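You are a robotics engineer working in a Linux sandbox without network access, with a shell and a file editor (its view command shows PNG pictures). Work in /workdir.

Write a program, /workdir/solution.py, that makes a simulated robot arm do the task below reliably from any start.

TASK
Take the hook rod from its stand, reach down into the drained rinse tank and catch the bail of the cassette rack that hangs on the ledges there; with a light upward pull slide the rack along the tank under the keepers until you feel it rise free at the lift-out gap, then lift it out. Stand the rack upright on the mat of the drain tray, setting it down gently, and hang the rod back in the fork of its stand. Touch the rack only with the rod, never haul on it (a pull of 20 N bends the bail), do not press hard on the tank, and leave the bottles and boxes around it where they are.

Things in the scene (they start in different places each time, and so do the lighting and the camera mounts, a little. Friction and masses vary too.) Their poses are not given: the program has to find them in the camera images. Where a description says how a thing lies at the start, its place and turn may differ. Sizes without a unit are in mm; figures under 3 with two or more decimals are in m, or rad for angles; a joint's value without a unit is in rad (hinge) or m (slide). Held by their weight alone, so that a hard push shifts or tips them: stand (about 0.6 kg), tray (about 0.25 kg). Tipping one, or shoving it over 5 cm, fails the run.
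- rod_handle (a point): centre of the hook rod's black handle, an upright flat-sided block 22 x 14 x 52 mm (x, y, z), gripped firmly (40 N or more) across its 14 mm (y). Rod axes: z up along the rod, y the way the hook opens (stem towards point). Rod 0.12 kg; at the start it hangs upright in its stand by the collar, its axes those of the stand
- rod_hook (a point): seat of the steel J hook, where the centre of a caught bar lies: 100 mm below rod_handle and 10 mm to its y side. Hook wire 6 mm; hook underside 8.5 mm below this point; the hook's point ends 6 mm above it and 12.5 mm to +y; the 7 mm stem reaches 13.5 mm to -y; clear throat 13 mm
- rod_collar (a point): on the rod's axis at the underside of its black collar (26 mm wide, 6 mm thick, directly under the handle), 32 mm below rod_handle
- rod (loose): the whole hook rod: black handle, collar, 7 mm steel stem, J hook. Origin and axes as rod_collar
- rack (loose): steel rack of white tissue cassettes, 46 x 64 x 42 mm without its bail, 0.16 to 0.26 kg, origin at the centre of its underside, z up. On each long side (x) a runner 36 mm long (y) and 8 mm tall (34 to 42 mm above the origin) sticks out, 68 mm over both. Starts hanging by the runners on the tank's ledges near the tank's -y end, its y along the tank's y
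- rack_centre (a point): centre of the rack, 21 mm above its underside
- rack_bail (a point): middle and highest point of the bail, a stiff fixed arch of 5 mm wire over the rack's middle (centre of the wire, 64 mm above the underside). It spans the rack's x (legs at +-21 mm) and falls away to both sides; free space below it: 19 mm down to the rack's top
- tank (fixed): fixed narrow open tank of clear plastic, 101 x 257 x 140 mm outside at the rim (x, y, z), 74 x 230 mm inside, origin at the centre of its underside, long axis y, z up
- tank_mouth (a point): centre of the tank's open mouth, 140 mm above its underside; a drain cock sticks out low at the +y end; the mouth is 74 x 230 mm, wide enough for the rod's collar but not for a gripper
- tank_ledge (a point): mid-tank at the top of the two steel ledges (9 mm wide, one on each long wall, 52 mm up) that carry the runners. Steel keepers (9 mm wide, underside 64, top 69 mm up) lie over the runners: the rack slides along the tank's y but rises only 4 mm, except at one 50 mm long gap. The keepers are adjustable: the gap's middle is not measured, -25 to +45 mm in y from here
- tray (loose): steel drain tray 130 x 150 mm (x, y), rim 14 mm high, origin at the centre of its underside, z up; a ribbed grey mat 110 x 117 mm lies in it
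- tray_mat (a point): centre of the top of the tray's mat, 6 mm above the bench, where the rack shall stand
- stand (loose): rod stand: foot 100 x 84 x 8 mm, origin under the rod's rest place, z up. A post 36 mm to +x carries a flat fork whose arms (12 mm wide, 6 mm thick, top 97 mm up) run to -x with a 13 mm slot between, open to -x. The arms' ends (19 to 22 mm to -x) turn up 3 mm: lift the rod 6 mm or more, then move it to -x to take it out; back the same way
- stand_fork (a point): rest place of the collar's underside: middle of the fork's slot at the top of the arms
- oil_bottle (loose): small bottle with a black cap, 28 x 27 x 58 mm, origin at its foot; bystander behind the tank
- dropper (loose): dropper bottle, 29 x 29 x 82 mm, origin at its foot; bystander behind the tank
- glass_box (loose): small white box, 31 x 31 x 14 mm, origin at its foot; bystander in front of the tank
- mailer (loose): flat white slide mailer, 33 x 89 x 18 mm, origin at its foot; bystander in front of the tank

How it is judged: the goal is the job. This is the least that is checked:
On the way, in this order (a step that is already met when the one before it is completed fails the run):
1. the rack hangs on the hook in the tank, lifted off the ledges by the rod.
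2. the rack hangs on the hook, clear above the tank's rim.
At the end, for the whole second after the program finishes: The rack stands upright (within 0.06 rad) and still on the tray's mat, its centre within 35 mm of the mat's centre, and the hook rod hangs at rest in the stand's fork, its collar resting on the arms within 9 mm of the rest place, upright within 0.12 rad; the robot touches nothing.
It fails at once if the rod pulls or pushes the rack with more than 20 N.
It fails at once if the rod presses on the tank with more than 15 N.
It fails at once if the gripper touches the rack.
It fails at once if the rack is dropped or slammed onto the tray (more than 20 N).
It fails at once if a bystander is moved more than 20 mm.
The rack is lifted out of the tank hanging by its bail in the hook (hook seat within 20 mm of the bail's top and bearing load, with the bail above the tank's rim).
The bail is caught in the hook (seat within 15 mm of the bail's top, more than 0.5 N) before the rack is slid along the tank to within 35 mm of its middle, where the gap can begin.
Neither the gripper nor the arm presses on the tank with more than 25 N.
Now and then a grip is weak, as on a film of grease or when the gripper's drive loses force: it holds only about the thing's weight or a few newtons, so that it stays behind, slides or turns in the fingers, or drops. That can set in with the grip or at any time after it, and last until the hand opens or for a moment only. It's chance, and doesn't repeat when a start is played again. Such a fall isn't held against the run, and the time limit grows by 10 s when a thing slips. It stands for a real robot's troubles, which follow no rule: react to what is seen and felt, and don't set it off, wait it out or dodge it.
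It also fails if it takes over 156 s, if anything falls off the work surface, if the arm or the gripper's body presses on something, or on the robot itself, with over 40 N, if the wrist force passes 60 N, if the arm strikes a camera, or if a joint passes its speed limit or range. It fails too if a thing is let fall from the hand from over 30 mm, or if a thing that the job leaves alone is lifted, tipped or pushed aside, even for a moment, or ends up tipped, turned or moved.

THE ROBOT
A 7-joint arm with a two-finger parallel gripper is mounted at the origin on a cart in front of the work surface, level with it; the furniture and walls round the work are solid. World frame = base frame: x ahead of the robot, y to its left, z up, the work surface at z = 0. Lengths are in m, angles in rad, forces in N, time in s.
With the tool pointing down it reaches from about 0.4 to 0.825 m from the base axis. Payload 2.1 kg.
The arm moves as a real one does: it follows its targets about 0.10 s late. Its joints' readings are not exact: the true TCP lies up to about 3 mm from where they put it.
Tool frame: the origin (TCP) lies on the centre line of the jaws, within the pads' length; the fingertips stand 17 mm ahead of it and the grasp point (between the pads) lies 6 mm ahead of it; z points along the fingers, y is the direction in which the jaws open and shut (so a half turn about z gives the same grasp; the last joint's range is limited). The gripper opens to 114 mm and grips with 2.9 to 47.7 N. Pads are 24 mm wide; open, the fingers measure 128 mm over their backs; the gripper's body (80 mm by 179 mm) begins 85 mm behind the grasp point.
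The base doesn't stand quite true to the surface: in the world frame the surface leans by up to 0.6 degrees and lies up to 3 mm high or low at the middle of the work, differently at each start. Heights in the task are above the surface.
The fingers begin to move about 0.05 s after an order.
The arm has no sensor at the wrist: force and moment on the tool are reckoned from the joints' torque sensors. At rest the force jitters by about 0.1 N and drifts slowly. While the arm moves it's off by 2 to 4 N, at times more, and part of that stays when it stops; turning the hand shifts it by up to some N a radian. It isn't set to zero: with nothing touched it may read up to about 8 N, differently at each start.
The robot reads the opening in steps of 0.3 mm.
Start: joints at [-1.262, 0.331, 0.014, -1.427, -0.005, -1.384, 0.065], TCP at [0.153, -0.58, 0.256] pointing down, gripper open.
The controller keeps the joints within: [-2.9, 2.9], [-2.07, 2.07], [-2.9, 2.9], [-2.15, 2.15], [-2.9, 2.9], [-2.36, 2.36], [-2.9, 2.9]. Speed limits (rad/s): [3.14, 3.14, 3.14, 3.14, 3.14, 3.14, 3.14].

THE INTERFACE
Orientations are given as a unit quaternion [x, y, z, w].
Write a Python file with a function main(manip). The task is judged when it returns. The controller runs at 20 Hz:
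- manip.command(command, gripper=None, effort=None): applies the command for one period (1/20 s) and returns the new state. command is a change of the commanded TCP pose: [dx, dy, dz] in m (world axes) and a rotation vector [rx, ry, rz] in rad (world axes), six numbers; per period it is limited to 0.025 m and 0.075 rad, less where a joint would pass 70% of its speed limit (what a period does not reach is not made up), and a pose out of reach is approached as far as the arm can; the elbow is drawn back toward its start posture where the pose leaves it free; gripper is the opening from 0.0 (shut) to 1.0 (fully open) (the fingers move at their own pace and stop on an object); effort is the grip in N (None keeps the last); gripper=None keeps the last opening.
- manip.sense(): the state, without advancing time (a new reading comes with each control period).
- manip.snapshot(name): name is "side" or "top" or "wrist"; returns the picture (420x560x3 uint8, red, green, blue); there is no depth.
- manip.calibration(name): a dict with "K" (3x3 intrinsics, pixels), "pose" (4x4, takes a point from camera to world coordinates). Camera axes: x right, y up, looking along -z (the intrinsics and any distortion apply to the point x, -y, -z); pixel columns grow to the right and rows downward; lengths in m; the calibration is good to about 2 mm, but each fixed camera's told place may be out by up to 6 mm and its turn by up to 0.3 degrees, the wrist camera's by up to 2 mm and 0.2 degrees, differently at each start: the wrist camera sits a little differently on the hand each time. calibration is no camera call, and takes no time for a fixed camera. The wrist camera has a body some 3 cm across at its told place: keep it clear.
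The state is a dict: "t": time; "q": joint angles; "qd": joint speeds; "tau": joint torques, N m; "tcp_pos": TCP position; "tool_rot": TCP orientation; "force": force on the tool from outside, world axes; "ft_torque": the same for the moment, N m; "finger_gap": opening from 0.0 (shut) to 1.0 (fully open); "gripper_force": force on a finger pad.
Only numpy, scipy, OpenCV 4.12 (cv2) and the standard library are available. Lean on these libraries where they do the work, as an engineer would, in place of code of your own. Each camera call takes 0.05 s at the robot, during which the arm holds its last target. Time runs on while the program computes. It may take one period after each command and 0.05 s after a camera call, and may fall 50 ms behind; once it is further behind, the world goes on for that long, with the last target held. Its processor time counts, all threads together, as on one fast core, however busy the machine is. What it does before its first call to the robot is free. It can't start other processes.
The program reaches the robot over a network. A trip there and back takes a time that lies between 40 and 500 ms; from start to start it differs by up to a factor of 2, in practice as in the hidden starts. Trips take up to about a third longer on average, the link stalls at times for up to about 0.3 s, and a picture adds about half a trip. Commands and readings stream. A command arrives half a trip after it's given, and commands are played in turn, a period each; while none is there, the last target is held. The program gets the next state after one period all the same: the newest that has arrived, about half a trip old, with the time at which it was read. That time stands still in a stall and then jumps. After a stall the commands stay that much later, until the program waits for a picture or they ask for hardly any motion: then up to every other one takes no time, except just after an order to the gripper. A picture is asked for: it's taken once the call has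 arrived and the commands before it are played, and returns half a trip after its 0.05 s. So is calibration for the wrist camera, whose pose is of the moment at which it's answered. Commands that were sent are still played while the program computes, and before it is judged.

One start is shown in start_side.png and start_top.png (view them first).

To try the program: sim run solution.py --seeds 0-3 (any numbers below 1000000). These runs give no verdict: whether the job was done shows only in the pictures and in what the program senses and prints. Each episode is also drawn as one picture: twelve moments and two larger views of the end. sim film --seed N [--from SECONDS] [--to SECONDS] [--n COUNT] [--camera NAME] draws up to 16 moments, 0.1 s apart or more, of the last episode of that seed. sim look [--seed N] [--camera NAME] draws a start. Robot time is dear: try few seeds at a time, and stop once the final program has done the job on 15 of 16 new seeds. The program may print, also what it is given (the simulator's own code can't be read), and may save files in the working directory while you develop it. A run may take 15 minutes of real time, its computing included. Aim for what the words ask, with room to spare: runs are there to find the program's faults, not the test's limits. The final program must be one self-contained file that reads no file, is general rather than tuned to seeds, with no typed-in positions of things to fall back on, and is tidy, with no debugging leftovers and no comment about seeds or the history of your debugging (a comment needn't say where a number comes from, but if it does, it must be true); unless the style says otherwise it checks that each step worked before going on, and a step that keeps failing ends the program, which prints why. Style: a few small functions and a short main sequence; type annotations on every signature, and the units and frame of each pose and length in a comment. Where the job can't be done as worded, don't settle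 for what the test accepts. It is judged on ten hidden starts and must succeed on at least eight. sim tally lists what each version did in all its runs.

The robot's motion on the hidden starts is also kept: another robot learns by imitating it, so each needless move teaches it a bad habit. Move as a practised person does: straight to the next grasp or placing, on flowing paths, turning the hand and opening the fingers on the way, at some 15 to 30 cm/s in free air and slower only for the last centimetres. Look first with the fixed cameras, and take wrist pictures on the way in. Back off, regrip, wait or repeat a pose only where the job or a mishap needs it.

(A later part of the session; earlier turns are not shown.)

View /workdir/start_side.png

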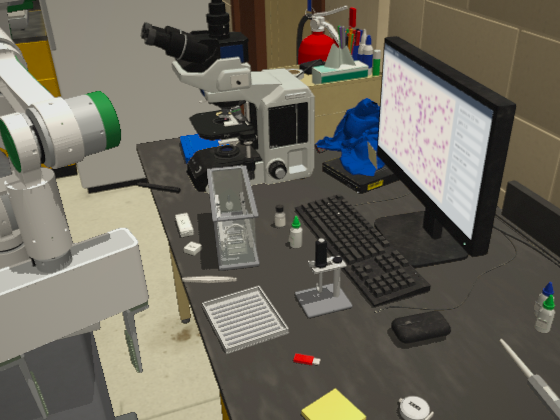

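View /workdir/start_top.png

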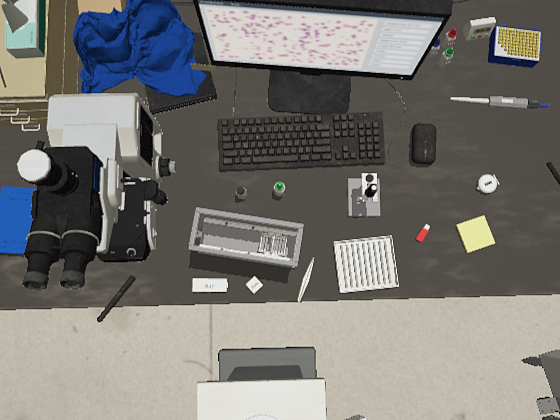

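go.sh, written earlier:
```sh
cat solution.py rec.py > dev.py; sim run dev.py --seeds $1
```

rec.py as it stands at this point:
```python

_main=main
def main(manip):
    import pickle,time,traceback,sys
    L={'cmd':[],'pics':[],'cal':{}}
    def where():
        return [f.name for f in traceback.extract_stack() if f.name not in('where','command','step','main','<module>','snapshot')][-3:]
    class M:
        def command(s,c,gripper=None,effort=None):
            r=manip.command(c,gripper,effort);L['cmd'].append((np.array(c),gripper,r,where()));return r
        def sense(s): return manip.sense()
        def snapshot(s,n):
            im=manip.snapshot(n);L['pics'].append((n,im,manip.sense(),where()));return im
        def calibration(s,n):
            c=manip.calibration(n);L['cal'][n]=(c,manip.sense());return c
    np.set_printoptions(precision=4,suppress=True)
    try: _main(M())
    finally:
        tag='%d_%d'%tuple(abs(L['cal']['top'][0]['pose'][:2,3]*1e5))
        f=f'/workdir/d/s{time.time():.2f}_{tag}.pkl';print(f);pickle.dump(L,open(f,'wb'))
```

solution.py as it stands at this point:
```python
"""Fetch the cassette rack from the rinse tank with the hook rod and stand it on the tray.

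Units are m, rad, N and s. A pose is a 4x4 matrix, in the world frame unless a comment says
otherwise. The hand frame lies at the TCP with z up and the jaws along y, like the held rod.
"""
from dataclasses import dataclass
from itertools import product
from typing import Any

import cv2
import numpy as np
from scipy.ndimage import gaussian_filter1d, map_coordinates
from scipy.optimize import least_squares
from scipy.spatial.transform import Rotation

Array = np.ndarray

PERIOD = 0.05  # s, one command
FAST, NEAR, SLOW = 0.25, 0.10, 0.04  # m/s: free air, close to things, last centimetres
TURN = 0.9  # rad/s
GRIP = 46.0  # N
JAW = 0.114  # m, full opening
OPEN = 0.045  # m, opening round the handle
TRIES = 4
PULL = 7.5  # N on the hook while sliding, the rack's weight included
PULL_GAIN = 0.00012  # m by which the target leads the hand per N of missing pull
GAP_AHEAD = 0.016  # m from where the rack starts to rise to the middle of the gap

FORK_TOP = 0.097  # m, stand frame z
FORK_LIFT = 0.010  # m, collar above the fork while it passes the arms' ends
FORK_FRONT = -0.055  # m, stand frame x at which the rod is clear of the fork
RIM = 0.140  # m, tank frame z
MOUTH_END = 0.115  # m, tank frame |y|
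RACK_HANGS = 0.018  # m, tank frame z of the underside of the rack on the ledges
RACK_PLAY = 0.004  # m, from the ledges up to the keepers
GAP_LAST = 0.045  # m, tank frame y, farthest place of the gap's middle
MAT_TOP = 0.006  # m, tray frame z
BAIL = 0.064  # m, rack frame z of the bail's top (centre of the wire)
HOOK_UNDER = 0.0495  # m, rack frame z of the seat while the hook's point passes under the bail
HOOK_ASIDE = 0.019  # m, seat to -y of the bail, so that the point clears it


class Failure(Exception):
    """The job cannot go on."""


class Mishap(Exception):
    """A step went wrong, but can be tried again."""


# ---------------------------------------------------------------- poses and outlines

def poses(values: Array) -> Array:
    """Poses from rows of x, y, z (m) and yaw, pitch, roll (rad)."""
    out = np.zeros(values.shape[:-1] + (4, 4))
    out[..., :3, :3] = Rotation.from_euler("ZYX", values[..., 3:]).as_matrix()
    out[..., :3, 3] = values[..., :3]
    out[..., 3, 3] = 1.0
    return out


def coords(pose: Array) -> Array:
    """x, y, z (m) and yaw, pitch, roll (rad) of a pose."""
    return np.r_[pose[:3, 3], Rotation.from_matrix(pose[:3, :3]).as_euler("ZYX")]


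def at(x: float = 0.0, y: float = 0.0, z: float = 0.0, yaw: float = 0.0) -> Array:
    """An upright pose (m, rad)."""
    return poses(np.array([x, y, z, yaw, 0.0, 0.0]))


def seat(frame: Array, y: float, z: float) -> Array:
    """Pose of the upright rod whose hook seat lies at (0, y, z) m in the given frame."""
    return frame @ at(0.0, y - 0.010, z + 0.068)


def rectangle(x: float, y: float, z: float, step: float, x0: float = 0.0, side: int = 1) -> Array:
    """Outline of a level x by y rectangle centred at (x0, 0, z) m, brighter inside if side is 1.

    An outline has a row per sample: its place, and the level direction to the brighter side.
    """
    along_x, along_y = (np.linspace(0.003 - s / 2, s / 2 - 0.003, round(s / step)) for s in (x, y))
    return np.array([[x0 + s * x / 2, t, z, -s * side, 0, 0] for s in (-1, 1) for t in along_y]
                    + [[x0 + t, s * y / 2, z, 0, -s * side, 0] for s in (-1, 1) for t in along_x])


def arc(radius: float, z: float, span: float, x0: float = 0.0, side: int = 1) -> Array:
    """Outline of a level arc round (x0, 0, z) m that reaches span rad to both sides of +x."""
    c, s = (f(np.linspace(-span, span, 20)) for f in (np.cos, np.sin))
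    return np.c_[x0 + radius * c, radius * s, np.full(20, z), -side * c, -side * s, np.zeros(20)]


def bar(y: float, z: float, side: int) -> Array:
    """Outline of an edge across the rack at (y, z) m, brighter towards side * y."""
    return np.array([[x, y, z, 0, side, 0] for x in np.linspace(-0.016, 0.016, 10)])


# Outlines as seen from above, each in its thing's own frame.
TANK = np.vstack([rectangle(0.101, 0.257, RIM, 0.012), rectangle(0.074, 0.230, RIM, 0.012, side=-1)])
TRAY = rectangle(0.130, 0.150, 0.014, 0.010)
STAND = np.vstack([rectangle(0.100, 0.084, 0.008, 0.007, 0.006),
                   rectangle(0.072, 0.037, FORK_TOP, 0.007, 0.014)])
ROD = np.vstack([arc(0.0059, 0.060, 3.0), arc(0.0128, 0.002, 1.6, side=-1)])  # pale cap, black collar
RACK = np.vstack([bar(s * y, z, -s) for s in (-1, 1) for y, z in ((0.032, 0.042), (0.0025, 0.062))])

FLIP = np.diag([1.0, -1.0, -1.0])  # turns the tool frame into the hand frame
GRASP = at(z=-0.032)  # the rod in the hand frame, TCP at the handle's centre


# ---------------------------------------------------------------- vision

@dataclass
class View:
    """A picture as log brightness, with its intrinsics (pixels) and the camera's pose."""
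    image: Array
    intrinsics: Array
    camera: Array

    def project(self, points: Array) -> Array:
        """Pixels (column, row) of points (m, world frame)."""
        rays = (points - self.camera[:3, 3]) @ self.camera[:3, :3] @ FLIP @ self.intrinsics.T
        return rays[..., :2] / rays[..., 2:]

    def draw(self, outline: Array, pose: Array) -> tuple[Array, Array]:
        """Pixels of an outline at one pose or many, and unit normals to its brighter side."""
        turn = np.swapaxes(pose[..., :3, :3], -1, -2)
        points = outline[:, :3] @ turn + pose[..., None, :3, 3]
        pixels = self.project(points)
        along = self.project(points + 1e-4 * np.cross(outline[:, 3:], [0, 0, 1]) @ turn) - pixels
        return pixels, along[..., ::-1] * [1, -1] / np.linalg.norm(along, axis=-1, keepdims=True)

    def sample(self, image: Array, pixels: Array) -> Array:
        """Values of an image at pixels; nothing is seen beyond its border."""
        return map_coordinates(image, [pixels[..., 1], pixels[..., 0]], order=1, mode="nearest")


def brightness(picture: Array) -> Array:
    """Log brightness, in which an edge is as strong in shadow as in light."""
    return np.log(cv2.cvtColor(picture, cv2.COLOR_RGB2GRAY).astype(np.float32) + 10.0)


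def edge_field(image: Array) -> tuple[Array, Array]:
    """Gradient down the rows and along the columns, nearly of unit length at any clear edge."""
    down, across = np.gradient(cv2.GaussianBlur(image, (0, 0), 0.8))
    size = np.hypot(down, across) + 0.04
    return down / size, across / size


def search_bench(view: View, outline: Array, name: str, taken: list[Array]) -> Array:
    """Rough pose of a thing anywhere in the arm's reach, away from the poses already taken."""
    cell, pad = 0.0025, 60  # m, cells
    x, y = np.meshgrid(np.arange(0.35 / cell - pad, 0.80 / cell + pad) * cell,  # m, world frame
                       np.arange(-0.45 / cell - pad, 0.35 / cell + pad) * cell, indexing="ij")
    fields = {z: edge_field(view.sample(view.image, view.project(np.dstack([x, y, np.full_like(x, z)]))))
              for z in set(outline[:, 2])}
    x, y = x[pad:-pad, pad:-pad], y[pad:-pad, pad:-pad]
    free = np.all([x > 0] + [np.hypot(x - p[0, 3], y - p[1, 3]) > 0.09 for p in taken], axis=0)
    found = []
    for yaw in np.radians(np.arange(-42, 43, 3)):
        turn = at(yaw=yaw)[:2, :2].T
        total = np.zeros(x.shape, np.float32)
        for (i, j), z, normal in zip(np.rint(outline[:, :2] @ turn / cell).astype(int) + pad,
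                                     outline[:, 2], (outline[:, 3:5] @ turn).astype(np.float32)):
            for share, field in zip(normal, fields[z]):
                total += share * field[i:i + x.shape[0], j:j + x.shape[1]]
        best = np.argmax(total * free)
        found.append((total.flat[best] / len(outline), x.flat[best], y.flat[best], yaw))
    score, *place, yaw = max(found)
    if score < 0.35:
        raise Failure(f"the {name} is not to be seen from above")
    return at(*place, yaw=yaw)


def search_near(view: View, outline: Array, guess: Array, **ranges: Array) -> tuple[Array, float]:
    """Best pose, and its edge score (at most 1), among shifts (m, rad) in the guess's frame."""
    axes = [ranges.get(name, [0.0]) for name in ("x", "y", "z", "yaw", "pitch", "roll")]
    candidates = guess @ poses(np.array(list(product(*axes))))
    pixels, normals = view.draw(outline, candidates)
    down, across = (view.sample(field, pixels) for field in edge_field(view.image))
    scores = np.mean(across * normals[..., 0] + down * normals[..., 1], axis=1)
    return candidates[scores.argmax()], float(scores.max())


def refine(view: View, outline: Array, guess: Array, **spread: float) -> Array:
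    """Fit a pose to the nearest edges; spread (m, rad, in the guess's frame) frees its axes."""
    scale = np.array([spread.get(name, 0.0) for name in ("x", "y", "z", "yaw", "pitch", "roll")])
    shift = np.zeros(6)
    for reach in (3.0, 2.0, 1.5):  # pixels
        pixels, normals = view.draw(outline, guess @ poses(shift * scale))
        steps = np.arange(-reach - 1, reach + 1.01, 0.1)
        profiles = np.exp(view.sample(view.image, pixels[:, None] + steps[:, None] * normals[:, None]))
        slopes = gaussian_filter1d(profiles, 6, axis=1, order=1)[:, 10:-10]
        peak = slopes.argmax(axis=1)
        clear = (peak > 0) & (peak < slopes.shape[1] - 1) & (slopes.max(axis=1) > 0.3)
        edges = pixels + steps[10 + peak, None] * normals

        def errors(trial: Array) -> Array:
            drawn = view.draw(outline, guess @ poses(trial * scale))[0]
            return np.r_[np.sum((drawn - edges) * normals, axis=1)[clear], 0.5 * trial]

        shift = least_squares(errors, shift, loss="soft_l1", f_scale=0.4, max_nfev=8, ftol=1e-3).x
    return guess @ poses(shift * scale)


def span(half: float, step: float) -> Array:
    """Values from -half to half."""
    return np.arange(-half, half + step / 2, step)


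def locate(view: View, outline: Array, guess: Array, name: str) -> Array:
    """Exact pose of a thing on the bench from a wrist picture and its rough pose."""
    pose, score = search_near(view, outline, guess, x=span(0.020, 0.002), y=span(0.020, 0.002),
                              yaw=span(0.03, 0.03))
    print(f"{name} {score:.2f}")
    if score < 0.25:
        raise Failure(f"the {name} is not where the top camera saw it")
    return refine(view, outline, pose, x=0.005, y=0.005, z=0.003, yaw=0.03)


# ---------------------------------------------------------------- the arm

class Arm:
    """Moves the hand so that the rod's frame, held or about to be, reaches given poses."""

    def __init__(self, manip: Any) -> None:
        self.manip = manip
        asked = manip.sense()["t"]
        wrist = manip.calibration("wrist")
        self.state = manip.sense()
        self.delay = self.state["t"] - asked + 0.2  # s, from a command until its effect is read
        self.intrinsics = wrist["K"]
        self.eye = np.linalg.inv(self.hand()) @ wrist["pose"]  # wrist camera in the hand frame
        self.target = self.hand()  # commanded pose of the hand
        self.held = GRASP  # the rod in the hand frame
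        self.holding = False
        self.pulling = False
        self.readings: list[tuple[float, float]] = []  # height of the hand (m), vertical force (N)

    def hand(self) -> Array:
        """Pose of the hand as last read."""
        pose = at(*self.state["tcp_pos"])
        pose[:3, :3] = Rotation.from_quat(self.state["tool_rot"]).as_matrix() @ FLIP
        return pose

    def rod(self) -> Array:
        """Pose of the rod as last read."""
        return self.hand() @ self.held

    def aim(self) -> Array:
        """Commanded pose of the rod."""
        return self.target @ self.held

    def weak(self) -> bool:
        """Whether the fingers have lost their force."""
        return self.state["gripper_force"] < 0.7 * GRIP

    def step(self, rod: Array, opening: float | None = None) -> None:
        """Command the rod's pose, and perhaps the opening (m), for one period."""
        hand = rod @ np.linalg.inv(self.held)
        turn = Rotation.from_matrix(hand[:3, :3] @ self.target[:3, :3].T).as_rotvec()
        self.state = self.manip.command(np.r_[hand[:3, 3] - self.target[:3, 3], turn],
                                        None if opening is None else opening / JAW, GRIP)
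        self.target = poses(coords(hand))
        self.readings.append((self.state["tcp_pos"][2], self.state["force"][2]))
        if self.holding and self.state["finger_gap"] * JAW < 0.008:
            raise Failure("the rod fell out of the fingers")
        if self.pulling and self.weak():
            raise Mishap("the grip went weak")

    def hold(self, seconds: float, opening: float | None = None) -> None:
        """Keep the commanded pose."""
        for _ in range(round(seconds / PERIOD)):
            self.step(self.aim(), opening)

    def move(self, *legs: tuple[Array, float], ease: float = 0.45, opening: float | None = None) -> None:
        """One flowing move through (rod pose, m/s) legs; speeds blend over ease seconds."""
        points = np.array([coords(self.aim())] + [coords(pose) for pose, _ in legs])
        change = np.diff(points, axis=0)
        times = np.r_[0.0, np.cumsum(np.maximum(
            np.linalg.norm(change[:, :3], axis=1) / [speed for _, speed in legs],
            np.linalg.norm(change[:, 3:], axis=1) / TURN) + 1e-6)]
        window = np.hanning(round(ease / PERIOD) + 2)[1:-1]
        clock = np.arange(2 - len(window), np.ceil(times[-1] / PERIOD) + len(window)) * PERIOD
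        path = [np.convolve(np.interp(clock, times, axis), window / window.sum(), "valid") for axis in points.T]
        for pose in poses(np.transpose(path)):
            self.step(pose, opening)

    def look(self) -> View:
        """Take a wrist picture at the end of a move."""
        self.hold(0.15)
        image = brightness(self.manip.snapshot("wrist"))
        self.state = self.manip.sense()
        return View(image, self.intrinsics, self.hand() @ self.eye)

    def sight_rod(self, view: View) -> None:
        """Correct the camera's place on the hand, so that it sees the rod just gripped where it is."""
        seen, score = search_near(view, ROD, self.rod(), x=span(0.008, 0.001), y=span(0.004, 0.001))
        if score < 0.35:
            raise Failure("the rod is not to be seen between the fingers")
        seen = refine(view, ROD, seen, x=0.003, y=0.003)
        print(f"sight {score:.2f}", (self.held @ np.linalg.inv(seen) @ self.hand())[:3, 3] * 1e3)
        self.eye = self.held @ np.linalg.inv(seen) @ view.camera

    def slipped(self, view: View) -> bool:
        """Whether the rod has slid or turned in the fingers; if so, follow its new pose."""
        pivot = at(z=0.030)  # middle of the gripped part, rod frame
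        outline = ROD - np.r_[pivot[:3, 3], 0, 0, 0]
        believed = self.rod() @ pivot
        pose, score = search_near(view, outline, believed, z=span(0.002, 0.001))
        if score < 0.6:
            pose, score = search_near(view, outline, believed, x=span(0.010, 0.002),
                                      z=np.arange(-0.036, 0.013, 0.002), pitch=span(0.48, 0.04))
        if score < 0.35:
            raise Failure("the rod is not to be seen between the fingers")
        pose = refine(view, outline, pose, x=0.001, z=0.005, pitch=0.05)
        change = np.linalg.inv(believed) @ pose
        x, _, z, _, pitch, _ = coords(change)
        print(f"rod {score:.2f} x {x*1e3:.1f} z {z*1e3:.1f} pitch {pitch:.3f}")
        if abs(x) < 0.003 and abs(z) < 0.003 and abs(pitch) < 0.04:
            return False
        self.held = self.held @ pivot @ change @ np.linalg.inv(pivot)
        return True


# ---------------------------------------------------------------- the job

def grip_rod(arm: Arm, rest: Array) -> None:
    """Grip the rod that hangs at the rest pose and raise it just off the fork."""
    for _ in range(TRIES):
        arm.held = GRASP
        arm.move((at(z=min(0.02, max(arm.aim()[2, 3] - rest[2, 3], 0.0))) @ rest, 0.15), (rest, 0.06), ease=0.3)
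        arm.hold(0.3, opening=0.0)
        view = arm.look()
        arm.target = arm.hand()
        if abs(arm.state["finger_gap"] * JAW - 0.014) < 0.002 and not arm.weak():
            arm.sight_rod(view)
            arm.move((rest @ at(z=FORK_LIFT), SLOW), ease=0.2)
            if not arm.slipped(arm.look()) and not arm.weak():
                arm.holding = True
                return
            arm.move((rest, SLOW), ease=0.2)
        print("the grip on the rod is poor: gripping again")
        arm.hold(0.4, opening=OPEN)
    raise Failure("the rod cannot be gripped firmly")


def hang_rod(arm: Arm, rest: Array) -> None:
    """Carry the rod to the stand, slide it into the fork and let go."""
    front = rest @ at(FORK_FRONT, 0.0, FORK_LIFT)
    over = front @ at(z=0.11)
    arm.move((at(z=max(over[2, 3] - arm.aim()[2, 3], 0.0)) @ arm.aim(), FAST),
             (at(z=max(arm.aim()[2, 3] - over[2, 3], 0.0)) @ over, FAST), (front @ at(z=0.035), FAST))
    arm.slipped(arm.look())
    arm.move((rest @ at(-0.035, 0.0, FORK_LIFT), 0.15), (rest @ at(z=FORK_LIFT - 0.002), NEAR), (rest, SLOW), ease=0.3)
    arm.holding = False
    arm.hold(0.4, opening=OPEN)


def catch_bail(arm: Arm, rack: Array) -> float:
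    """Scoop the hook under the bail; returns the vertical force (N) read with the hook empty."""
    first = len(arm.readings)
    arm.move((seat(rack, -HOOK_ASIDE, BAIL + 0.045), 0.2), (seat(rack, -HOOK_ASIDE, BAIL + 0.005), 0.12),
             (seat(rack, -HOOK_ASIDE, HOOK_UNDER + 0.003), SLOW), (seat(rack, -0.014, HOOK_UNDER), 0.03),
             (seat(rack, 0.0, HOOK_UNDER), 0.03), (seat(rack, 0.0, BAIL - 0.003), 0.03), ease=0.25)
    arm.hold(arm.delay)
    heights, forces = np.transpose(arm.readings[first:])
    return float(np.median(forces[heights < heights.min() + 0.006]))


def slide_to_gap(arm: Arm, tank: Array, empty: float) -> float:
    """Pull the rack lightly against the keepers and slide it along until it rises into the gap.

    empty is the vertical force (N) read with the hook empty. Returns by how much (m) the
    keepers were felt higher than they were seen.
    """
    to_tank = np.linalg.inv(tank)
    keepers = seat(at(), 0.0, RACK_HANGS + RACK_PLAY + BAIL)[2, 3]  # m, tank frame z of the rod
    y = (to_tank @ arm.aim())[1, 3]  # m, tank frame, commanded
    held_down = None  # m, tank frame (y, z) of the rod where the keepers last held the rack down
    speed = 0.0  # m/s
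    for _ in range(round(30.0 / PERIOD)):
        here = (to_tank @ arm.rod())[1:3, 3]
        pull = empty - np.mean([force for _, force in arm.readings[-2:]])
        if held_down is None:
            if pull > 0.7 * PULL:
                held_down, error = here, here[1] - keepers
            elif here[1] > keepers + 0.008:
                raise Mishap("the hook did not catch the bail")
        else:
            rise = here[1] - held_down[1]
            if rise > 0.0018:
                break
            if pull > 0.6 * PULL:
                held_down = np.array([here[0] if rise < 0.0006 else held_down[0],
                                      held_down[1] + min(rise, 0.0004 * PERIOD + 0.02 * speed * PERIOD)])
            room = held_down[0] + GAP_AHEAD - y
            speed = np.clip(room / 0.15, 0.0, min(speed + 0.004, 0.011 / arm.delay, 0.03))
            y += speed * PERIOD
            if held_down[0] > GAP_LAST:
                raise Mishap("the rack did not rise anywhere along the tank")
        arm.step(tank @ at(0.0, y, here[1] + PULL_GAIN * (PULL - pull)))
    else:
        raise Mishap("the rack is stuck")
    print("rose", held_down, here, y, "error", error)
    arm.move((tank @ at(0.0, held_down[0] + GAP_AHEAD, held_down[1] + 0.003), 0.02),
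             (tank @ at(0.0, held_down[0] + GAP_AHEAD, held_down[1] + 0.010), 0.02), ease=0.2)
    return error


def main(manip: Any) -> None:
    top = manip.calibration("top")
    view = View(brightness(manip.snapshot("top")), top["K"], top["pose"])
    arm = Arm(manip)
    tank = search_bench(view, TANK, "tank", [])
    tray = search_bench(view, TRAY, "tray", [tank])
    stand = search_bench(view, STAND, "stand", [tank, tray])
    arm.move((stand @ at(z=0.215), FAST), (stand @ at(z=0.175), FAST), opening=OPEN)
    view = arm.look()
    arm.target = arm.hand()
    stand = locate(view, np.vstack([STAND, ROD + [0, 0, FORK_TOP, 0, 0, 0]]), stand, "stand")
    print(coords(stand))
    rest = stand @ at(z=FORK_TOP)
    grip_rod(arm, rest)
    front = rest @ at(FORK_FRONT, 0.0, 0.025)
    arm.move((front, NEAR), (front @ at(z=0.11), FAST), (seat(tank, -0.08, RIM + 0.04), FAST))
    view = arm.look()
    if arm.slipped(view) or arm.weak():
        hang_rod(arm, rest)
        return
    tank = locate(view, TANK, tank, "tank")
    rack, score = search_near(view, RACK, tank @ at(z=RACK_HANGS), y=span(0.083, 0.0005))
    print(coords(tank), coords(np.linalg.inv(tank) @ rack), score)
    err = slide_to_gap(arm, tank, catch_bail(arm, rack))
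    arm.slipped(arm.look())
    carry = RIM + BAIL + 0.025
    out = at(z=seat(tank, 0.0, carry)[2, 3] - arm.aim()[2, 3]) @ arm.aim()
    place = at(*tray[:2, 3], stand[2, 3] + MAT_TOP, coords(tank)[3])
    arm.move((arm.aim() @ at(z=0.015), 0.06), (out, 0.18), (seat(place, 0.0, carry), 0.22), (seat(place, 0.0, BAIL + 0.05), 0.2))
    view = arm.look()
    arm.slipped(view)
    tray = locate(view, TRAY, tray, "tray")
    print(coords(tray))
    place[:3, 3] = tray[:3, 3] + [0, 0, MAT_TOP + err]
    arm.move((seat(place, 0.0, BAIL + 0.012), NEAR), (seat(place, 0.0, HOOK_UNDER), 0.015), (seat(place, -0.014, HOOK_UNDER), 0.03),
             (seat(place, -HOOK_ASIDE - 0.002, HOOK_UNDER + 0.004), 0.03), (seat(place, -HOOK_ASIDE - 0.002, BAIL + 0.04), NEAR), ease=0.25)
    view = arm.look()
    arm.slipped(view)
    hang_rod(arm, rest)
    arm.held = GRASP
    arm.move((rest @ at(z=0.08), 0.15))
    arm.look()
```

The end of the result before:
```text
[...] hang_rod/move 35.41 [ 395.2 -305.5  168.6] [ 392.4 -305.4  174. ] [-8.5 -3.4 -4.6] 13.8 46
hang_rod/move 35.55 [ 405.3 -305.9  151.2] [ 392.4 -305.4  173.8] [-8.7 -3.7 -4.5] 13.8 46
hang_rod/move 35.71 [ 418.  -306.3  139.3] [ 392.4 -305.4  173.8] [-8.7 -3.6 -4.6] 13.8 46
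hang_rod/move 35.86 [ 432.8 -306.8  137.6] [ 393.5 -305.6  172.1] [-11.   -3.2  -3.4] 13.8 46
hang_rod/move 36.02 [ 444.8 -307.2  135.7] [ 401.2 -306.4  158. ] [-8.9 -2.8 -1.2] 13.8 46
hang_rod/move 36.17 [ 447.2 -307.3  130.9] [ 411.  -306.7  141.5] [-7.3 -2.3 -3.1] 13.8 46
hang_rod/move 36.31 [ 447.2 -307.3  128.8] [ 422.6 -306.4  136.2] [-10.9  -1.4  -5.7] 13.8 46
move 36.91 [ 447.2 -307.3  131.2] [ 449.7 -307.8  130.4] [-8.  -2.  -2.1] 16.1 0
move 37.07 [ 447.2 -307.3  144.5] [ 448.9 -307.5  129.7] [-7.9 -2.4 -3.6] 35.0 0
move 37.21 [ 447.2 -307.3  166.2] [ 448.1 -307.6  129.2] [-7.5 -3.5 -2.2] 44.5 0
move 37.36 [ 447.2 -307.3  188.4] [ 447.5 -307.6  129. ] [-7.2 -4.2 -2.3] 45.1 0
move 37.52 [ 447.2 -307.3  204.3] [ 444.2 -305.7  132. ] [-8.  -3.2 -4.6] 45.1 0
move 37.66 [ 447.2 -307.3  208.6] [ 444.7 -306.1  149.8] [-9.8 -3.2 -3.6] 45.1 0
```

```bash
cd /workdir; python3 - <<'E'
s=open('solution.py').read()
head=s[:s.index("# ---------------------------------------------------------------- the arm")]
head=head.replace('''    print(f"{name} {score:.2f}")\n''','')
a=head.index("PULL = 7.5");b=head.index("FORK_TOP =")
head=head[:a]+'''PULL = 7.5  # N on the hook while sliding, the rack's weight included
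PULL_GAIN = 0.00012  # m by which the target leads the hand per N of missing pull

'''+head[b:]
head=head.replace('''GAP_LAST = 0.045  # m, tank frame y, farthest place of the gap's middle
''','''GAP_RANGE = (-0.025, 0.045)  # m, tank frame y of the gap's middle
GAP_AHEAD = 0.016  # m from where the rack starts to rise to the middle of the gap
''').replace('''MOUTH_END = 0.115  # m, tank frame |y|\n''','')
body='''# ---------------------------------------------------------------- the arm

class Arm:
    """Moves the hand so that the rod, held or about to be, reaches given poses."""

    def __init__(self, manip: Any) -> None:
        self.manip = manip
        asked = manip.sense()["t"]
        wrist = manip.calibration("wrist")
        self.state = manip.sense()
        self.delay = self.state["t"] - asked + 0.2  # s from a command until its effect is read
        self.intrinsics = wrist["K"]
        self.eye = np.linalg.inv(self.hand()) @ wrist["pose"]  # the wrist camera, hand frame
        self.target = self.hand()  # commanded pose of the hand
        self.held = GRASP  # the rod, hand frame
        self.holding = False
        self.readings: list[tuple[float, float]] = []  # world z of the TCP (m) and of the force (N)

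    def hand(self) -> Array:
        """Pose of the hand as last read."""
        pose = at(*self.state["tcp_pos"])
        pose[:3, :3] = Rotation.from_quat(self.state["tool_rot"]).as_matrix() @ FLIP
        return pose

    def rod(self) -> Array:
        """Pose of the rod as last read."""
        return self.hand() @ self.held

    def aim(self) -> Array:
        """Commanded pose of the rod."""
        return self.target @ self.held

    def weak(self) -> bool:
        """Whether the fingers have lost their force."""
        return self.state["gripper_force"] < 0.7 * GRIP

    def step(self, rod: Array, opening: float | None = None) -> None:
        """Command the rod's pose, and perhaps the opening (m), for one period."""
        hand = rod @ np.linalg.inv(self.held)
        turn = Rotation.from_matrix(hand[:3, :3] @ self.target[:3, :3].T).as_rotvec()
        self.state = self.manip.command(np.r_[hand[:3, 3] - self.target[:3, 3], turn],
                                        None if opening is None else opening / JAW, GRIP)
        self.target = poses(coords(hand))
        self.readings.append((self.state["tcp_pos"][2], self.state["force"][2]))
        if self.holding and self.state["finger_gap"] * JAW < 0.008:
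            raise Failure("the rod fell out of the fingers")

    def hold(self, seconds: float, opening: float | None = None) -> None:
        """Keep the commanded pose."""
        for _ in range(round(seconds / PERIOD)):
            self.step(self.aim(), opening)

    def move(self, *legs: tuple[Array, float], ease: float = 0.5, opening: float | None = None) -> None:
        """One flowing move through (rod pose, m/s) legs; speeds blend over ease seconds."""
        points = np.array([coords(self.aim())] + [coords(pose) for pose, _ in legs])
        change = np.diff(points, axis=0)
        times = np.r_[0.0, np.cumsum(np.maximum(
            np.linalg.norm(change[:, :3], axis=1) / [speed for _, speed in legs],
            np.linalg.norm(change[:, 3:], axis=1) / TURN) + 1e-6)]
        window = np.hanning(round(ease / PERIOD) + 2)[1:-1]
        clock = np.arange(2 - len(window), np.ceil(times[-1] / PERIOD) + len(window)) * PERIOD
        path = [np.convolve(np.interp(clock, times, axis), window / window.sum(), "valid")
                for axis in points.T]
        for pose in poses(np.transpose(path)):
            self.step(pose, opening)

    def look(self, settled: bool = False) -> View:
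        """Take a wrist picture at the end of a move.

        Commands are only changes, so the commanded pose is taken afresh from the readings when
        the arm has settled, or when it has clearly not followed.
        """
        self.hold(0.15)
        image = brightness(self.manip.snapshot("wrist"))
        self.state = self.manip.sense()
        if settled or np.linalg.norm((self.target - self.hand())[:3, 3]) > 0.004:
            self.target = self.hand()
        return View(image, self.intrinsics, self.hand() @ self.eye)

    def sight_rod(self, view: View) -> None:
        """Correct the camera's place on the hand so that it sees the rod just gripped where it is."""
        seen, score = search_near(view, ROD, self.rod(), x=span(0.008, 0.001), y=span(0.004, 0.001))
        if score < 0.35:
            raise Failure("the rod is not to be seen between the fingers")
        self.eye = self.held @ np.linalg.inv(refine(view, ROD, seen, x=0.003, y=0.003)) @ view.camera

    def slipped(self, view: View) -> bool:
        """Whether the rod has slid or turned in the fingers; if so, follow its new pose."""
        pivot = at(z=0.030)  # middle of the gripped part, rod frame
        outline = ROD - np.r_[pivot[:3, 3], 0, 0, 0]
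        believed = self.rod() @ pivot
        pose, score = search_near(view, outline, believed, z=span(0.002, 0.001))
        if score < 0.6:
            pose, score = search_near(view, outline, believed, x=span(0.012, 0.002),
                                      z=np.arange(-0.036, 0.013, 0.002), pitch=span(0.48, 0.04))
        if score < 0.35:
            raise Failure("the rod is not to be seen between the fingers")
        change = np.linalg.inv(believed) @ refine(view, outline, pose, x=0.001, z=0.005, pitch=0.05)
        x, _, z, _, pitch, _ = coords(change)
        if abs(x) < 0.003 and abs(z) < 0.003 and abs(pitch) < 0.04:
            return False
        self.held = self.held @ pivot @ change @ np.linalg.inv(pivot)
        return True


# ---------------------------------------------------------------- the job

@dataclass
class Scene:
    """Best known poses. rest is the rod's in its stand; the rack's is where it would rest."""
    tank: Array
    tray: Array
    rest: Array
    rack: Array
    felt: float = 0.0  # m by which things were felt to be higher than they were seen


def lifted(pose: Array, height: float) -> Array:
    """The pose, raised if need be to a world z (m)."""
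    return at(z=max(height - pose[2, 3], 0.0)) @ pose


def survey(manip: Any) -> Scene:
    """Rough poses from the top camera."""
    top = manip.calibration("top")
    view = View(brightness(manip.snapshot("top")), top["K"], top["pose"])
    tank = search_bench(view, TANK, "tank", [])
    tray = search_bench(view, TRAY, "tray", [tank])
    stand = search_bench(view, STAND, "stand", [tank, tray])
    rack, _ = search_near(view, RACK, tank @ at(z=RACK_HANGS), y=np.arange(-0.083, -0.035, 0.001))
    return Scene(tank, tray, stand @ at(z=FORK_TOP), rack)


def reach_for_rod(arm: Arm, scene: Scene) -> None:
    """Go over the stand, find the rod exactly and put the open fingers round its handle."""
    arm.move((scene.rest @ at(z=0.11), FAST), (scene.rest @ at(z=0.075), 0.15), opening=OPEN)
    scene.rest = locate(arm.look(settled=True), HUNG_ROD, scene.rest, "stand")
    arm.move((scene.rest @ at(z=0.025), 0.15), (scene.rest, 0.06), ease=0.3)


def take_rod(arm: Arm, scene: Scene) -> None:
    """Grip the rod and raise it just off the fork; grip again if it does not come along."""
    for _ in range(TRIES):
        if arm.held is not GRASP:
            arm.held = GRASP
            arm.move((scene.rest, SLOW), ease=0.2)
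        arm.hold(0.3, opening=0.0)
        view = arm.look()
        if abs(arm.state["finger_gap"] * JAW - 0.014) < 0.002 and not arm.weak():
            arm.sight_rod(view)
            arm.move((scene.rest @ at(z=FORK_LIFT), SLOW), ease=0.2)
            if not arm.slipped(arm.look(settled=True)) and not arm.weak():
                arm.holding = True
                return
            arm.move((scene.rest, SLOW), ease=0.2)
        print("The grip on the rod is poor: gripping again.")
        arm.hold(0.4, opening=OPEN)
    raise Failure("the rod cannot be gripped firmly")


def carry_to_tank(arm: Arm, scene: Scene) -> None:
    """Draw the rod out of the fork, bring it over the rack and find tank and rack exactly."""
    front = scene.rest @ at(FORK_FRONT, 0.0, 0.025)
    over = seat(scene.rack, -HOOK_ASIDE, RIM - RACK_HANGS + 0.04)
    arm.move((front, NEAR), (front @ at(z=0.11), FAST), (over, FAST))
    view = arm.look()
    if arm.slipped(view) or arm.weak():
        raise Mishap("the grip gave way on the way to the tank")
    scene.tank = locate(view, TANK, scene.tank, "tank")
    scene.rack, score = search_near(view, RACK, scene.tank @ at(z=RACK_HANGS), y=span(0.083, 0.0005))
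    if score < 0.25:
        raise Failure("the rack is not to be seen in the tank")


def catch_bail(arm: Arm, rack: Array) -> float:
    """Scoop the hook under the bail; returns the vertical force (N) read with the hook empty."""
    first = len(arm.readings)
    arm.move((seat(rack, -HOOK_ASIDE, BAIL + 0.045), 0.2), (seat(rack, -HOOK_ASIDE, BAIL + 0.005), 0.12),
             (seat(rack, -HOOK_ASIDE, HOOK_UNDER + 0.003), SLOW), (seat(rack, -0.014, HOOK_UNDER), 0.03),
             (seat(rack, 0.0, HOOK_UNDER), 0.03), (seat(rack, 0.0, BAIL - 0.003), 0.03), ease=0.25)
    arm.hold(arm.delay)
    heights, forces = np.transpose(arm.readings[first:])
    return float(np.median(forces[heights < heights.min() + 0.006]))


def feel(arm: Arm, tank: Array, empty: float) -> tuple[float, float, float]:
    """The seat's y and z (m, tank frame) and the pull on it (N); empty is read with no load (N)."""
    if arm.weak():
        raise Mishap("the grip went weak in the tank")
    _, y, z = (np.linalg.inv(tank) @ arm.rod() @ SEAT)[:3, 3]
    return y, z, empty - np.mean([force for _, force in arm.readings[-2:]])


def pull_to_keepers(arm: Arm, scene: Scene, empty: float) -> bool:
    """Lift the rack off the ledges until the keepers stop it; false if nothing does."""
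    keepers = RACK_HANGS + RACK_PLAY + BAIL  # m, tank frame z of the seat
    y = (np.linalg.inv(scene.tank) @ scene.rack)[1, 3]
    for _ in range(round(20.0 / PERIOD)):
        _, z, pull = feel(arm, scene.tank, empty)
        if pull > 0.7 * PULL:
            scene.felt = z - keepers
            return True
        if z > keepers + 0.010:
            return False
        arm.step(seat(scene.tank, y, z + PULL_GAIN * (PULL - pull)))
    raise Mishap("the hook does not rise")


def slide_to_gap(arm: Arm, tank: Array, empty: float) -> None:
    """Slide the rack under the keepers with a light pull until it is felt to rise into the gap.

    The slide never runs more than GAP_AHEAD past the place where the keepers were last felt, so
    it ends in the middle of the gap however late the readings come.
    """
    y, keepers, _ = feel(arm, tank, empty)  # m, tank frame: commanded y, z of the seat held down
    last, way, speed = y, 1.0, 0.0  # m, tank frame y where last held down; direction; m/s
    for _ in range(round(30.0 / PERIOD)):
        here, z, pull = feel(arm, tank, empty)
        rise = z - keepers
        if rise > 0.004:
            arm.move((seat(tank, last + way * GAP_AHEAD, z + 0.001), 0.02), ease=0.1)
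            return
        if pull > 0.6 * PULL:
            last = here if rise < 0.0006 else last
            keepers += min(rise, (0.0004 + 0.02 * speed) * PERIOD)
        if way > 0 and last > GAP_RANGE[1] + 0.005:
            way, speed = -1.0, 0.0
        if way < 0 and last < GAP_RANGE[0] - 0.010:
            break
        room = GAP_AHEAD - way * (y - last)
        speed = np.clip(room / 0.15, 0.0, min(speed + 0.004, 0.011 / arm.delay, 0.03))
        y += way * speed * PERIOD
        gain = PULL_GAIN * np.interp(rise, [0.001, 0.002], [1.0, 1.8])
        arm.step(seat(tank, y, z + gain * (PULL - pull)))
    raise Mishap("the rack did not rise anywhere along the tank")


def on_hook(arm: Arm, view: View, resting: Array) -> bool:
    """Whether the picture shows the rack hanging on the hook rather than at the resting pose."""
    hanging = at(*(arm.rod() @ SEAT)[:3, 3], coords(resting)[3]) @ at(z=-BAIL)
    hangs, rests = (search_near(view, RACK, pose, y=span(0.004, 0.001), yaw=span(0.15, 0.05))[1]
                    for pose in (hanging, resting))
    return hangs > rests


def unhook(arm: Arm, rack: Array, clear: float) -> None:
    """Lower the rack to its resting pose, slip the hook out and raise it to rack frame z clear (m)."""
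    arm.move((seat(rack, 0.0, BAIL + 0.010), NEAR), (seat(rack, 0.0, HOOK_UNDER), 0.03),
             (seat(rack, -0.014, HOOK_UNDER), 0.03), (seat(rack, -0.021, HOOK_UNDER + 0.004), 0.03),
             (seat(rack, -0.021, BAIL + 0.008), 0.06), (seat(rack, -0.021, clear), 0.15), ease=0.25)


def free_rack(arm: Arm, scene: Scene) -> None:
    """Hook the rack and bring it up into the gap; after a mishap, leave it on the ledges."""
    empty = catch_bail(arm, scene.rack)
    try:
        held_down = pull_to_keepers(arm, scene, empty)
        if held_down:
            slide_to_gap(arm, scene.tank, empty)
        view = arm.look()
        if arm.slipped(view) or arm.weak():
            raise Mishap("the grip gave way in the tank")
        if not held_down and not on_hook(arm, view, scene.rack):
            raise Mishap("the hook missed the bail")
    except Mishap:
        arm.move((at(z=-0.003) @ arm.aim(), SLOW), ease=0.1)
        arm.slipped(arm.look())
        y = (np.linalg.inv(scene.tank) @ arm.rod() @ SEAT)[1, 3]
        scene.rack = scene.tank @ at(0.0, y, RACK_HANGS + scene.felt)
        unhook(arm, scene.rack, RIM - RACK_HANGS + 0.04)
        raise


def stand_rack_on_tray(arm: Arm, scene: Scene) -> None:
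    """Lift the rack out of the tank, set it down on the middle of the mat and unhook it."""
    yaw = coords(scene.tank)[3]
    high = seat(scene.tank, 0.0, RIM + BAIL + 0.025)[2, 3]  # m, world z of the rod
    over = seat(at(*scene.tray[:3, 3], yaw), 0.0, BAIL + 0.05)
    arm.move((at(z=0.012) @ arm.aim(), 0.05), (lifted(arm.aim(), high), 0.18),
             (lifted(over, high), 0.22), (over, 0.18))
    view = arm.look()
    arm.slipped(view)
    scene.tray = locate(view, TRAY, scene.tray, "tray")
    scene.rack = at(*scene.tray[:3, 3], yaw) @ at(z=MAT_TOP + scene.felt)
    for _ in range(TRIES):
        unhook(arm, scene.rack, BAIL + 0.04)
        view = arm.look()
        arm.slipped(view)
        if not on_hook(arm, view, scene.rack):
            return
        print("The rack is still on the hook: setting it down again.")
        scene.rack = scene.rack @ at(z=-0.002)
    raise Failure("the hook does not come off the bail")


def hang_rod(arm: Arm, rest: Array) -> None:
    """Carry the rod to the stand, slide it into the fork and open the fingers."""
    front = rest @ at(FORK_FRONT, 0.0, 0.045)
    high = max(rest[2, 3] + 0.12, arm.aim()[2, 3])  # m, world z of the rod
    arm.move((lifted(arm.aim(), high), FAST), (lifted(front, high), FAST), (front, 0.2))
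    arm.slipped(arm.look())
    arm.move((rest @ at(-0.035, 0.0, FORK_LIFT), NEAR), (rest @ at(z=FORK_LIFT - 0.002), 0.06),
             (rest, 0.03), ease=0.3)
    arm.hold(0.15)
    arm.holding = False
    arm.hold(0.3, opening=OPEN)


def withdraw(arm: Arm, rest: Array) -> None:
    """Raise the open hand off the rod and check that the rod hangs in the fork."""
    arm.held = GRASP
    arm.move((rest @ at(z=0.08), 0.15), ease=0.4)
    if search_near(arm.look(), ROD, rest, x=span(0.007, 0.001), y=span(0.006, 0.001))[1] < 0.35:
        raise Failure("the rod does not hang in its place")


def fetch_rack(arm: Arm, scene: Scene) -> None:
    """Get the rack onto the hook and into the gap, with a fresh grip after each mishap."""
    for _ in range(TRIES):
        take_rod(arm, scene)
        try:
            carry_to_tank(arm, scene)
            free_rack(arm, scene)
            return
        except Mishap as mishap:
            print(f"Starting again from the stand: {mishap}.")
            hang_rod(arm, scene.rest)
    withdraw(arm, scene.rest)
    raise Failure("the rack could not be got out of the tank")


def main(manip: Any) -> None:
    """Do the job, or print why it had to stop."""
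    try:
        scene = survey(manip)
        arm = Arm(manip)
        reach_for_rod(arm, scene)
        fetch_rack(arm, scene)
        stand_rack_on_tray(arm, scene)
        hang_rod(arm, scene.rest)
        withdraw(arm, scene.rest)
        print("Done: the rack stands on the tray and the rod hangs in its stand.")
    except Failure as failure:
        print(f"Stopped: {failure}.")
'''
head=head.replace("RACK = np.vstack(","HUNG_ROD = np.vstack([ROD, STAND - [0, 0, FORK_TOP, 0, 0, 0]])  # with its stand, rod frame\nRACK = np.vstack(")
head=head.replace("GRASP = at(","SEAT = at(0.0, 0.010, -0.068)  # the hook's seat, rod frame\nGRASP = at(")
head=head.replace("return frame @ at(0.0, y - 0.010, z + 0.068)","return frame @ at(0.0, y, z) @ np.linalg.inv(SEAT)")
open('solution.py','w').write(head+body)
r=open('rec.py').read()
r=r.replace("_main=main\n",'''_main=main
import sys as _s
def _wrap(name,fmt):
    f=globals()[name]
    def g(*a,**k):
        r=f(*a,**k);t=fmt(_s._getframe(1).f_code.co_name,a,r)
        if t: _out.append(t)
        return r
    globals()[name]=g
_out=[]
_wrap('search_near',lambda w,a,r:f'{w}:{r[1]:.2f}'+(' y=%.1f'%(1e3*(np.linalg.inv(a[2])@r[0])[1,3]) if w in('survey','carry_to_tank') else ''))
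_wrap('refine',lambda w,a,r:str((coords(r)[:4]*1e3).round(1)) if w=='locate' else None)
_wrap('pull_to_keepers',lambda w,a,r:f'keepers {r} felt {a[1].felt*1e3:.1f} empty {a[2]:.1f} delay {a[0].delay:.2f}')
_wrap('slide_to_gap',lambda w,a,r:'gap at %.1f'%(1e3*(np.linalg.inv(a[1])@a[0].aim()@SEAT)[1,3]))
''').replace("        tag=","        print(' | '.join(_out))\n        w=[round(c[2]['t'],1) for c in L['cmd'] if .1<c[2]['finger_gap']<.127 and 0<c[2]['gripper_force']<35];print('weak',w[:3],w[-1:],len(w))\n        tag=")
open('rec.py','w').write(r)
E
sh go.sh 1-4
```

```text
seed 1: ran (49.68 s, 0.42 s of it while the program computed)
  peaks (forces smoothed over 0.04 s; joint_speed as a share of its limit): {'wrist_N': 8.96, 'joint_speed': 0.21}
  printed:
    The grip on the rod is poor: gripping again.
    The grip on the rod is poor: gripping again.
    Done: the rack stands on the tray and the rod hangs in its stand.
    survey:0.70 y=-64.0 | locate:0.72 | [ 590.5 -298.9   92.2 -130.4] | sight_rod:0.70 | slipped:0.71 | slipped:0.69 | locate:0.54 | [586.9   3.3  -1.3  76.6] | carry_to_tank:0.66 y=-62.0 | keepers True felt -3.0 empty -1.5 delay 0.78 | gap at 13.2 | slipped:0.70 | slipped:0.70 | locate:0.73 | [ 425.9 -258.6    3.   -21.9] | slipped:0.70 | <genexpr>:0.34 | <genexpr>:0.39 | slipped:0.63 | withdraw:0.88
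    weak [7.7, 7.8, 7.8] [9.9] 22
    /workdir/d/s1799215095.99_35598_4863.pkl
seed 2: ran (65.34 s, 0.46 s of it while the program computed)
  peaks (forces smoothed over 0.04 s; joint_speed as a share of its limit): {'wrist_N': 10.56, 'joint_speed': 0.23}
  printed:
    Starting again from the stand: the grip went weak in the tank.
    The grip on the rod is poor: gripping again.
    Done: the rack stands on the tray and the rod hangs in its stand.
    survey:0.67 y=-53.0 | locate:0.68 | [ 434.7 -282.    91.4 -179.7] | sight_rod:0.74 | slipped:0.81 | slipped:0.75 | locate:0.47 | [507.8  79.   -0.5 295.6] | carry_to_tank:0.62 y=-55.0 | slipped:0.82 | slipped:0.81 | sight_rod:0.82 | slipped:0.82 | slipped:0.80 | locate:0.53 | [505.8  78.8   0.4 297.7] | carry_to_tank:0.61 y=-57.0 | keepers True felt -3.0 empty -4.7 delay 0.70 | gap at 25.3 | slipped:0.76 | slipped:0.80 | locate:0.77 | [ 613.2 -309.3   -0.1   85.4] | slipped:0.78 | <genexpr>:0.28 | <genexpr>:0.45 | slipped:0.83 | withdraw:0.80
    weak [12.3, 12.3, 12.3] [26.3] 92
    /workdir/d/s1799215113.61_32818_6680.pkl
seed 3: ran (47.03 s, 0.43 s of it while the program computed)
  peaks (forces smoothed over 0.04 s; joint_speed as a share of its limit): {'wrist_N': 51.83, 'joint_speed': 0.53}
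  printed:
    The rack is still on the hook: setting it down again.
    The rack is still on the hook: setting it down again.
    The rack is still on the hook: setting it down again.
    The rack is still on the hook: setting it down again.
    Stopped: the hook does not come off the bail.
    survey:0.30 y=-83.0 | locate:0.57 | [ 606.  -301.    96.  -102.2] | sight_rod:0.69 | slipped:0.68 | slipped:0.70 | locate:0.43 | [519.   65.6  -1.8 317.1] | carry_to_tank:0.28 y=-60.0 | keepers True felt 0.8 empty -0.8 delay 0.59 | gap at 3.9 | slipped:0.68 | slipped:0.68 | locate:0.76 | [ 438.1 -286.4   -1.9  280.1] | slipped:0.67 | <genexpr>:0.22 | <genexpr>:0.16 | slipped:0.67 | <genexpr>:0.20 | <genexpr>:0.09 | slipped:0.64 | <genexpr>:0.28 | <genexpr>:0.25 | slipped:0.65 | <genexpr>:0.21 | <genexpr>:0.20
    weak [] [] 0
    /workdir/d/s1799215092.77_33187_6143.pkl
seed 4: ran (70.06 s, 0.4 s of it while the program computed)
  peaks (forces smoothed over 0.04 s; joint_speed as a share of its limit): {'wrist_N': 20.59, 'joint_speed': 0.22}
  printed:
    The grip on the rod is poor: gripping again.
    The grip on the rod is poor: gripping again.
    The grip on the rod is poor: gripping again.
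    The rack is still on the hook: setting it down again.
    The rack is still on the hook: setting it down again.
    The rack is still on the hook: setting it down again.
    Done: the rack stands on the tray and the rod hangs in its stand.
    survey:0.48 y=-54.0 | locate:0.65 | [ 615.3 -289.5   92.6   79. ] | sight_rod:0.66 | slipped:0.65 | sight_rod:0.67 | slipped:0.69 | sight_rod:0.67 | slipped:0.66 | sight_rod:0.70 | slipped:0.73 | slipped:0.71 | locate:0.56 | [ 471.2   47.9    0.2 -204.2] | carry_to_tank:0.38 y=-56.5 | keepers True felt -4.5 empty -2.2 delay 0.76 | gap at -1.8 | slipped:0.72 | slipped:0.70 | locate:0.74 | [ 436.6 -278.2    3.8  -70.1] | slipped:0.72 | <genexpr>:0.13 | <genexpr>:0.08 | slipped:0.72 | <genexpr>:0.12 | <genexpr>:0.05 | slipped:0.73 | <genexpr>:0.08 | <genexpr>:0.07 | slipped:0.73 | <genexpr>:0.07 | <genexpr>:0.07 | slipped:0.66 | withdraw:0.85
    weak [] [] 0
    /workdir/d/s1799215127.97_35480_4873.pkl
seed 1 drawn, picture: /workdir/pics/film_13_1.png
seed 2 drawn, picture: /workdir/pics/film_13_2.png
seed 3 drawn, picture: /workdir/pics/film_13_3.png
seed 4 drawn, picture: /workdir/pics/film_13_4.png
4 run
```

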